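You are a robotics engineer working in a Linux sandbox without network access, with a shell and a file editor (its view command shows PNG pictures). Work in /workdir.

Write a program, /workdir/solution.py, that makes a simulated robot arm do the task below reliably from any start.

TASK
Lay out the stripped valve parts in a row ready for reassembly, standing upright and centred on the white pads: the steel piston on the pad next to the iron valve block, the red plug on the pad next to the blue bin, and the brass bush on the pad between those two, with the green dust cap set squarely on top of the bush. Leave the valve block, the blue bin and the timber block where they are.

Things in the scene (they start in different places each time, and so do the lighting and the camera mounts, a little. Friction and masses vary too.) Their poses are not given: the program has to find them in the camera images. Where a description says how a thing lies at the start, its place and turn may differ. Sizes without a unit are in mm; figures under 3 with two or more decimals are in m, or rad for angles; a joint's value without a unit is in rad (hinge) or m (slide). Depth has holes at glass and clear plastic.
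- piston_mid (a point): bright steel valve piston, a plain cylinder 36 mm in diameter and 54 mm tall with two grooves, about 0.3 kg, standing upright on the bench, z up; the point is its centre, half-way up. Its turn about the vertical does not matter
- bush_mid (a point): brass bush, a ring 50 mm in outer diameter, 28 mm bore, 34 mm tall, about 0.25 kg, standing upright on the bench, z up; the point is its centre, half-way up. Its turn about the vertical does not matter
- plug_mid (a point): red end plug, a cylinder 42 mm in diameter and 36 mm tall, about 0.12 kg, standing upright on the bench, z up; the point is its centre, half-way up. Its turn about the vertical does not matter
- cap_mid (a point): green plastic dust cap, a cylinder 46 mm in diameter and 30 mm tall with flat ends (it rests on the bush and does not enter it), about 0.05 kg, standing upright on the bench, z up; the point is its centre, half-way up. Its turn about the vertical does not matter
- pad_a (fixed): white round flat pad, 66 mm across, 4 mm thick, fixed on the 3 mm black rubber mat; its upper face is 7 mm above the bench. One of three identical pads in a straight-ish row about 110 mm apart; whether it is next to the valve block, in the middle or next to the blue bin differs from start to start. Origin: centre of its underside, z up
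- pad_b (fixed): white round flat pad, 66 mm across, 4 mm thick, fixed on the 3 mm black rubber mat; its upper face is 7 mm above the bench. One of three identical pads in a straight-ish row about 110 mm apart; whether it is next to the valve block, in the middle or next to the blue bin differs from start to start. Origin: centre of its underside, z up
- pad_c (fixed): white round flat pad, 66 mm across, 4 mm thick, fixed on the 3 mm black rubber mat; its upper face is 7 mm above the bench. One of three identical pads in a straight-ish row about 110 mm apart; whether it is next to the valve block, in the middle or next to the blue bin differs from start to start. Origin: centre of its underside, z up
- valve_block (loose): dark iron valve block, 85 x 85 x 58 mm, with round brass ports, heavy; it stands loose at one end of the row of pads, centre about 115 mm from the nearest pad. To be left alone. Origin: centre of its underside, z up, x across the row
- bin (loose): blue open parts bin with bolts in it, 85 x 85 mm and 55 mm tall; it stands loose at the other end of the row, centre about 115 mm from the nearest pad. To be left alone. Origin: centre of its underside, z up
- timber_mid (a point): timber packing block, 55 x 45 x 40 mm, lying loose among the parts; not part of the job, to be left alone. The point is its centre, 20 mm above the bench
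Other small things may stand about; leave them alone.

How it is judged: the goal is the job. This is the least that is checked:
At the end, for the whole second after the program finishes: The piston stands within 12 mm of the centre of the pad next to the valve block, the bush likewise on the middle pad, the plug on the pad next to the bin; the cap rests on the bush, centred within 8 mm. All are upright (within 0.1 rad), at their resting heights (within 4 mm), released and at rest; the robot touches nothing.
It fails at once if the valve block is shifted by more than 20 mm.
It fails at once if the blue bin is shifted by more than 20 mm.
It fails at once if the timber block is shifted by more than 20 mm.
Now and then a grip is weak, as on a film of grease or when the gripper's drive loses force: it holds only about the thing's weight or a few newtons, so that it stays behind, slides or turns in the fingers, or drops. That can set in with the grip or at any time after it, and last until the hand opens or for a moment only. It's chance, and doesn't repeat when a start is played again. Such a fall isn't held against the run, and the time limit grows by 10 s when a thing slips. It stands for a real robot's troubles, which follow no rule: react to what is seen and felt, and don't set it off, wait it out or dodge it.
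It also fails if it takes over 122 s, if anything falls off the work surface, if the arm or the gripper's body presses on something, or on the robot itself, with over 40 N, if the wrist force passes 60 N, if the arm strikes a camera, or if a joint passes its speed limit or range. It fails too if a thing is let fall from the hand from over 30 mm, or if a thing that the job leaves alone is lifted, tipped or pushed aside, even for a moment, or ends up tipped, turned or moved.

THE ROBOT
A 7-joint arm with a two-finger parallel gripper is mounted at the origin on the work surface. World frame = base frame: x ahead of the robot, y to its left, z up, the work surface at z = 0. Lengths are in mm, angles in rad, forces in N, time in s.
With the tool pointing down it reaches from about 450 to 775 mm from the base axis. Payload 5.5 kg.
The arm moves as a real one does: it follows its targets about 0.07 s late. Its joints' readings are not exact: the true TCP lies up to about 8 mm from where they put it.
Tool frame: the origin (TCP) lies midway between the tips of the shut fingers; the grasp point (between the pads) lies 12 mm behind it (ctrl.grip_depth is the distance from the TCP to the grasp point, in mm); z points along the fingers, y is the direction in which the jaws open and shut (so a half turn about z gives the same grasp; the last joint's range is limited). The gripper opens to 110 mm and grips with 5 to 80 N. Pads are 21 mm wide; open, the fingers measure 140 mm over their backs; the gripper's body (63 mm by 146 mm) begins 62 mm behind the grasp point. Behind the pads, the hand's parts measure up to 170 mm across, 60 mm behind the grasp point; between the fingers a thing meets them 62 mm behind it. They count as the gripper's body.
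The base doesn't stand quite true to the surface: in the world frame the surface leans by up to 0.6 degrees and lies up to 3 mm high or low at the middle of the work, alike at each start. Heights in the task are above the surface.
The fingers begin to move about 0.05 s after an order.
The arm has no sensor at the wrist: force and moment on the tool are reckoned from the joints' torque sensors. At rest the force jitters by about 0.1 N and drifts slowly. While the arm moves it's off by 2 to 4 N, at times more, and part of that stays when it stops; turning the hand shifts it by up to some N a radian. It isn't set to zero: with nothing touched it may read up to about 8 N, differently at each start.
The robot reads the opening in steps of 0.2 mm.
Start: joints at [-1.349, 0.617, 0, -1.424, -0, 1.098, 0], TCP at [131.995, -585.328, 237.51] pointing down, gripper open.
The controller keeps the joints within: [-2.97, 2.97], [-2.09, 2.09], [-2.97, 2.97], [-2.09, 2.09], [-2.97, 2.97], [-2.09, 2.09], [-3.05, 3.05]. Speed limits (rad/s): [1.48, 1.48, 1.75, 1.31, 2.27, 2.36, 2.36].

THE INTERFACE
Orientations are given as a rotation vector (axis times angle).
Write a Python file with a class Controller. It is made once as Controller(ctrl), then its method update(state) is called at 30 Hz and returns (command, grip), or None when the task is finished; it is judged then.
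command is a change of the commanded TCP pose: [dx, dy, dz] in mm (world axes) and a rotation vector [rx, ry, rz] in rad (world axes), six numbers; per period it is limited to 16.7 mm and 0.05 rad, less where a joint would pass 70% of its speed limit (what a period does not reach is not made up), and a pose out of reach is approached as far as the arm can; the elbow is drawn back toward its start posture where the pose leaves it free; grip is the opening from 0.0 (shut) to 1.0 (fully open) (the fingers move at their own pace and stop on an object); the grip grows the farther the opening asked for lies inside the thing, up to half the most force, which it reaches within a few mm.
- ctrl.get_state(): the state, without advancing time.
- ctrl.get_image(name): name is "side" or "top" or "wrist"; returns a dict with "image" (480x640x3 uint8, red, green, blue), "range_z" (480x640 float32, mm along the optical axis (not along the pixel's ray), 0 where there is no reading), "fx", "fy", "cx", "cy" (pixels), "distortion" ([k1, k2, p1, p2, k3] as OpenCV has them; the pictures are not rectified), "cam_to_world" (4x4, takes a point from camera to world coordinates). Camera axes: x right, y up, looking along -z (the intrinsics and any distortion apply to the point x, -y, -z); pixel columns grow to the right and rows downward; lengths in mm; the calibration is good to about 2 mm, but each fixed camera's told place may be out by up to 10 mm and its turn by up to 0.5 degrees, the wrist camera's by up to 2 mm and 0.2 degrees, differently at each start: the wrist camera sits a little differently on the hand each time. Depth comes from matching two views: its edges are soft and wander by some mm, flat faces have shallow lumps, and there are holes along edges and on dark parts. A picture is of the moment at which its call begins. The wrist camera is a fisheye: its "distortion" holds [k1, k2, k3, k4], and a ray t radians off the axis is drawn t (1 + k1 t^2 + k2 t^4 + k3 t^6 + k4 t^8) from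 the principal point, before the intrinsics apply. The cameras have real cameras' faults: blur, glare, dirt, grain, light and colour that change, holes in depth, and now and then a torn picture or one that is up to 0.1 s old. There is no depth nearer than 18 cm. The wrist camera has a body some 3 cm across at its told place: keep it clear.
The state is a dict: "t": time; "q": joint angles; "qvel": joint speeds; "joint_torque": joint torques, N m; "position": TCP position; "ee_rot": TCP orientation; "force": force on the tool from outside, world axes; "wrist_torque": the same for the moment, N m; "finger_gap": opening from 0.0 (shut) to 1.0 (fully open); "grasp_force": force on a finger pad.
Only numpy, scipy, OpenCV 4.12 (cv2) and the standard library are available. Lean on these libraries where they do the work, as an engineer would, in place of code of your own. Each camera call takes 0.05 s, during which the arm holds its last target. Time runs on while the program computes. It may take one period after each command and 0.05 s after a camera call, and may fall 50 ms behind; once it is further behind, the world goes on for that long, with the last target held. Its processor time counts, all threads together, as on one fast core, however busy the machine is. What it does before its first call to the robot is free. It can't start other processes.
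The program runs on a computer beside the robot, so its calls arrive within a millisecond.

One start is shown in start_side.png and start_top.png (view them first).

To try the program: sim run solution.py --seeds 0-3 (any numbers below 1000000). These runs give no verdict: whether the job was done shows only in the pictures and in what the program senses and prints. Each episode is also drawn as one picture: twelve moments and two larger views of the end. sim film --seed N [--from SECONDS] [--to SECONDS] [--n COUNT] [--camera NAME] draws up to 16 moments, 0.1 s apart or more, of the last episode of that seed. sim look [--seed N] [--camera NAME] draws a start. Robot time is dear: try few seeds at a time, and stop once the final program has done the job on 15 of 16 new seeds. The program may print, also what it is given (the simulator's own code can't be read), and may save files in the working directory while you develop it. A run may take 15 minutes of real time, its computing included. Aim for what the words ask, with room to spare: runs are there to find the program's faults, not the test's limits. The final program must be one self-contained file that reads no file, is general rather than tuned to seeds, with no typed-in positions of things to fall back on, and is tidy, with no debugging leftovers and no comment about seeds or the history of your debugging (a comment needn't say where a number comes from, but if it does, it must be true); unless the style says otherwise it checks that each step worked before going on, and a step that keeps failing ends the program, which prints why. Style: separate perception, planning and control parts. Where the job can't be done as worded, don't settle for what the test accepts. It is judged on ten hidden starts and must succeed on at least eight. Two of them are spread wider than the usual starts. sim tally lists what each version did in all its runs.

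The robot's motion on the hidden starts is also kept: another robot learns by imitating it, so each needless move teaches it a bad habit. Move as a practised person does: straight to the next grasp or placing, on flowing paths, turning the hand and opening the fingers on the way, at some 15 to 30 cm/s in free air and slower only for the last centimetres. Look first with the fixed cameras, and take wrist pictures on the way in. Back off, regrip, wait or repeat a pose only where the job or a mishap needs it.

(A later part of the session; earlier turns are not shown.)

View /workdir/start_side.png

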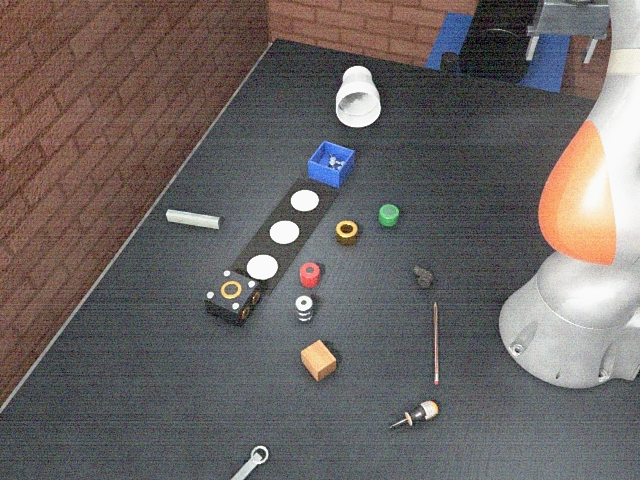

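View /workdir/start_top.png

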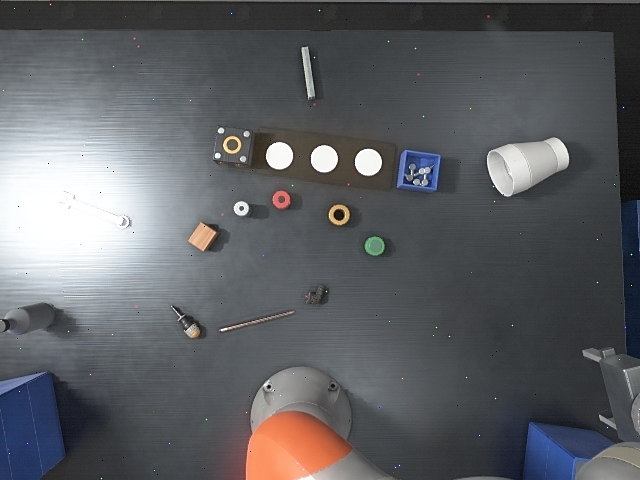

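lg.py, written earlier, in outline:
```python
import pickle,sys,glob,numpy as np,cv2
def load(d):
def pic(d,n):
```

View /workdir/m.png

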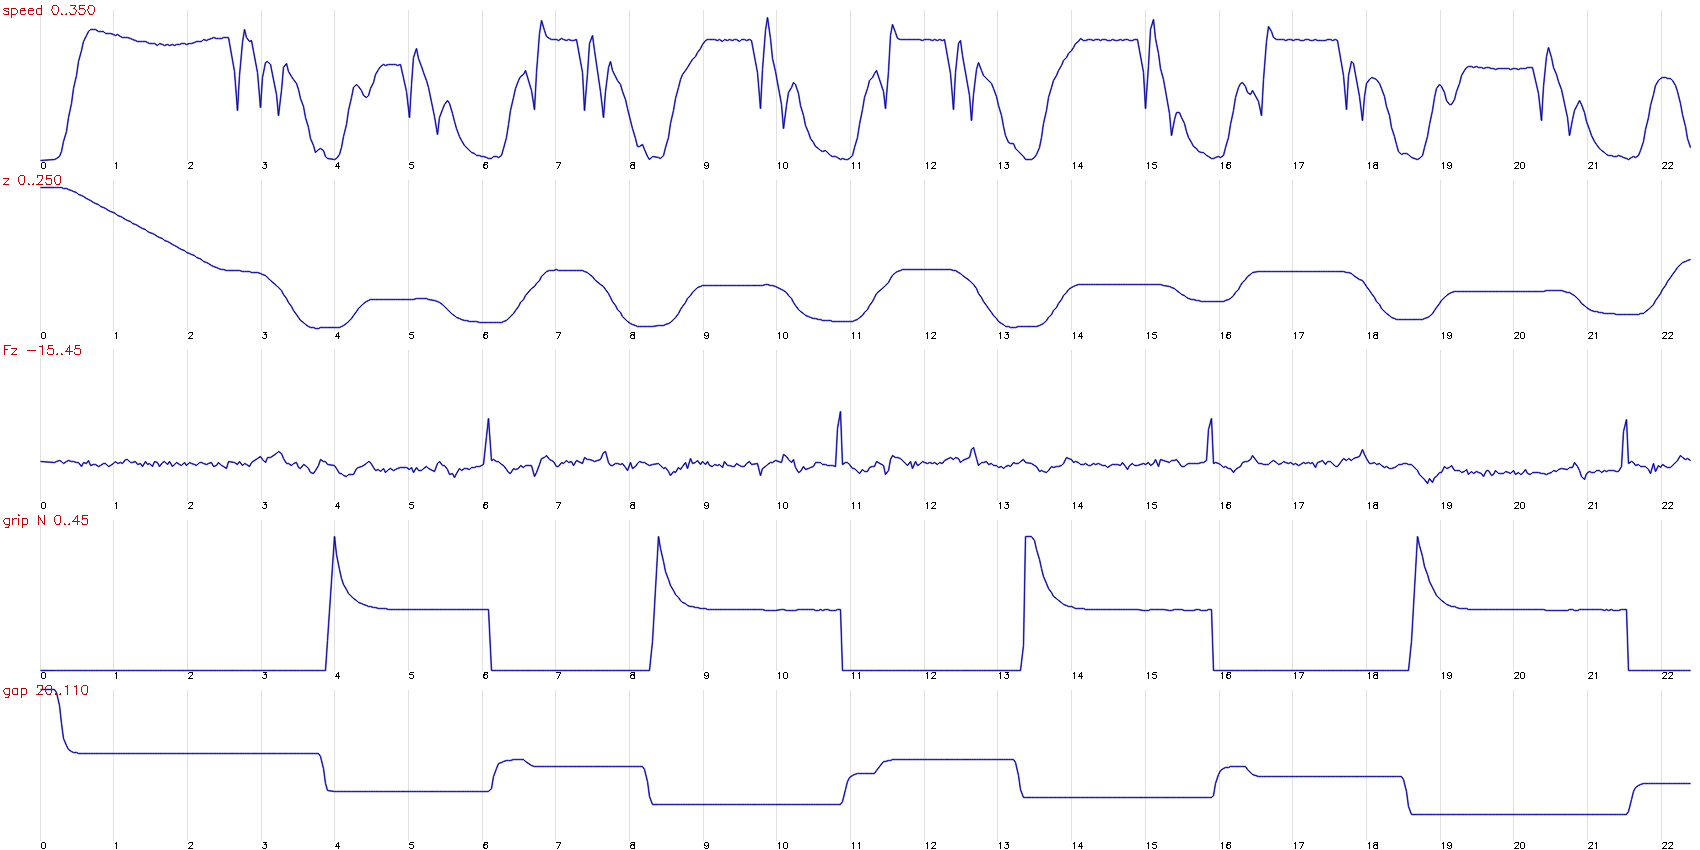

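```bash
cd /workdir; grep -rl "plan_turnover" /tmp/bash_jobs.* 2>/dev/null; ls /tmp/bash_jobs.*/* | tail -5; python3 - <<'E'
from lg import *
L=load('logs/1799217948578_13899')
for l in L:
    if l['st']['t']>7.6:print('%.2f'%l['st']['t'],l['st']['position'],'%.1f %.1f'%(l['st']['finger_gap']*110,l['st']['grasp_force']),l['st']['force'],l['r'] and round(l['r'][1]*110,1),l['ev'][1:12])
L=load('logs/1799217948576_13896');print(L[-1]['ev'])
E
sim film --seed 15 --from 8.5 --to 10.6 --n 12 --camera wrist
```

```text
pid
stderr
stdout
waiter
7.62 [514.3 -20.3  18.6] 58.0 0.0 [-2.5  0.1  1.8] 31.0 []
7.65 [514.7 -20.6  18.6] 56.4 0.0 [-2.8  0.4  2.2] 31.0 []
7.68 [515.3 -20.8  18.8] 48.9 0.0 [-2.9  0.2  1.5] 31.0 []
7.72 [515.7 -21.   19. ] 40.1 0.8 [-5.2 -6.6  1.4] 31.0 []
7.75 [515.8 -21.1  19.1] 35.5 8.0 [-1.5  1.7  0.2] 34.5 [('fit', 'grip', 17.3, 54.0, 6, [1.3, 2.5], 0.52)]
7.83 [515.9 -21.2  19.1] 35.2 40.0 [-3.2  0.  -0.8] 34.6 []
7.87 [515.8 -21.2  19.2] 35.4 37.5 [-3.2 -0.7 -4. ] 34.7 []
7.90 [515.8 -21.2  19.5] 35.4 34.3 [-3.1  0.1 -4.5] 34.8 []
7.93 [515.6 -21.1  20.4] 35.4 30.5 [-3.5 -0.4 -6.4] 34.8 []
7.97 [515.6 -21.2  22.2] 35.4 28.5 [-3.6  0.7 -7.2] 34.9 []
8.00 [515.5 -21.2  25. ] 35.4 26.6 [-3.4 -0.2 -6.7] 34.9 []
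8.03 [515.5 -21.1  28.9] 35.4 24.9 [-3.3 -0.5 -5.9] 34.9 []
8.07 [515.7 -21.   33.7] 35.4 23.6 [-2.8 -1.5 -4.7] 35.0 []
8.10 [516.1 -20.9  39.3] 35.5 22.5 [-2.8 -0.9 -3.8] 35.0 []
8.13 [517.1 -20.7  45.2] 35.5 20.7 [-3.2 -0.9 -1.2] 35.0 []
8.17 [518.6 -20.2  50.8] 35.4 17.1 [-4.3 -1.5  0.3] 35.0 []
8.20 [520.7 -19.6  55.8] 35.4 10.8 [-3.7 -1.2  2. ] 35.0 []
8.23 [523.5 -18.7  59.9] 35.2 0.0 [-4.5 -1.6  3. ] 34.9 []
8.27 [527.  -17.6  62.9] 35.0 0.0 [-5.5 -1.2  3.8] 34.8 []
8.30 [531.2 -16.1  64.9] 35.0 0.0 [-4.9 -1.3  2.3] 34.7 []
8.33 [536.  -14.5  66. ] 34.9 0.0 [-4.3 -2.3  1.5] 34.6 []
8.37 [541.4 -12.6  66.4] 34.9 0.0 [-4.5 -1.7  2.2] 34.5 []
8.40 [547.2 -10.6  66.6] 34.7 0.0 [-4.  -1.2  1. ] 34.4 []
8.43 [553.4  -8.5  66.6] 34.7 0.0 [-4.  -1.8  1.1] 34.3 []
8.47 [559.9  -6.2  66.6] 34.6 0.0 [-1.9 -0.4  1.9] 34.3 []
8.50 [566.4  -4.   66.5] 34.4 0.0 [-3.5 -0.8  1.5] 34.2 [('fit', 'see_slide', 17.3, 101.5, 5, [4.9, -2.9], 0.11), ('fit', 'put', 17.3, 101.5, 1.5, [-1.4, -1.4], 0.04), ('fit', 'put', 17.3, 98.5, 1.5, [1.4, -1.4], 0.09), ('fit', 'put', 17.3, 95.5, 1.5, [1.0, -1.4], 0.11), ('fit', 'put', 17.3, 92.5, 1.5, [-0.8, -1.4], 0.12), ('fit', 'put', 17.3, 89.5, 1.5, [-1.4, -1.4], 0.11), ('fit', 'put', 17.3, 86.5, 1.5, [-1.4, -1.4], 0.09), ('fit', 'put', 17.3, 83.5, 1.5, [-1.4, 1.4], 0.08), ('fit', 'put', 17.3, 80.5, 1.5, [1.4, -1.4], 0.1), ('fit', 'put', 17.3, 77.5, 1.5, [0.3, -1.4], 0.1), ('fit', 'put', 17.3, 74.5, 1.5, [-0.5, -1.4], 0.09)]
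8.58 [578.1   0.2  66.6] 34.2 0.0 [-5.2  0.3  1.7] 34.1 []
8.62 [580.9   1.2  66.3] 34.2 0.0 [-8.3 -2.8 -0.3] 34.0 []
8.65 [586.1   3.1  66.4] 34.2 0.0 [-7.8 -2.7  1. ] 33.9 []
8.68 [592.9   5.6  66.6] 34.1 0.0 [-4.1 -2.   0.3] 33.8 []
8.72 [600.3   8.3  66.8] 34.1 0.0 [-1.5 -0.4  1.7] 33.7 []
8.75 [607.1  10.9  66.9] 33.9 0.0 [-2.8 -1.2  0.6] 33.6 []
8.78 [613.4  13.3  66.9] 33.8 0.0 [-2.6 -0.9  0.7] 33.5 []
8.82 [619.3  15.5  66.8] 33.8 0.0 [-3.5  0.3  0. ] 33.4 []
8.85 [624.8  17.5  66.7] 33.6 0.0 [-1.7 -0.2  1.5] 33.4 []
8.88 [629.8  19.3  66.1] 33.6 0.0 [-1.   0.6  2.1] 33.3 [('fit', 'see_slide', 17.3, 100.8, 5, [-3.7, -1.6], 0.21), ('fit', 'put', 17.3, 100.8, 1.5, [-1.4, -1.4], 0.16), ('fit', 'put', 17.3, 97.8, 1.5, [-1.4, -1.4], 0.17), ('fit', 'put', 17.3, 94.8, 1.5, [-1.4, -1.4], 0.14), ('fit', 'put', 17.3, 91.8, 1.5, [1.4, -1.4], 0.15), ('fit', 'put', 17.3, 88.8, 1.5, [1.4, -1.4], 0.17), ('fit', 'put', 17.3, 85.8, 1.5, [-0.5, -1.4], 0.17), ('fit', 'put', 17.3, 82.8, 1.5, [-1.4, -1.4], 0.17), ('fit', 'put', 17.3, 79.8, 1.5, [-1.4, -1.4], 0.14), ('fit', 'put', 17.3, 76.8, 1.5, [-1.4, -1.4], 0.1), ('fit', 'put', 17.3, 73.8, 1.5, [-1.4, 1.4], 0.06)]
8.97 [637.  22.  64.] 33.4 0.0 [-3.8 -1.   1.9] 33.2 []
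9.00 [638.6  22.4  62.9] 33.3 0.0 [-3.5 -1.9  4.4] 33.1 []
9.03 [640.7  23.   60.7] 33.3 0.0 [-2.9 -0.1  2.2] 33.0 []
9.07 [642.7  23.7  58.3] 33.1 0.0 [-1.9 -0.7  1.1] 32.9 []
9.10 [644.3  24.3  56.1] 33.1 0.0 [-1.1 -0.6 -0. ] 32.8 []
9.13 [645.1  24.6  54. ] 33.0 0.0 [-2.3 -0.2  0.1] 32.7 []
9.17 [645.6  24.8  52.4] 33.0 0.0 [-1.2 -0.8  0.8] 32.6 []
9.20 [645.8  24.9  51.2] 32.8 0.0 [-1.8 -1.4  1.7] 32.5 []
9.23 [645.9  24.9  50.3] 32.8 0.0 [-2.3 -0.8  1.6] 32.5 []
9.27 [646.   24.9  49.5] 32.7 0.0 [-2.2 -1.2  1.1] 32.4 []
9.30 [646.   24.9  48.9] 32.7 0.0 [-2.7 -1.4  0.9] 32.3 []
9.33 [646.   24.9  48.4] 32.5 0.0 [-3.1 -0.5  0.7] None []
[('pic', 21, 'wrist'), ('fit', 'shows_placed', 33.0, 7.0, 20, [-20.0, -7.7], 0.39), ('fit', 'shows_placed', 22.3, 71.0, 9, [8.4, 5.7], 0.1), ('pic', 22, 'wrist'), ('fit', 'shows_placed', 33.0, 7.0, 20, [-20.0, -10.6], 0.41), ('fit', 'shows_placed', 22.3, 71.0, 9, [8.4, 8.4], 0.07), ('pic', 23, 'wrist'), ('fit', 'shows_placed', 33.0, 7.0, 20, [-20.0, -11.3], 0.39), ('fit', 'shows_placed', 22.3, 71.0, 9, [8.4, 8.4], 0.06)]
picture: /workdir/pics/part_0_15.png
```

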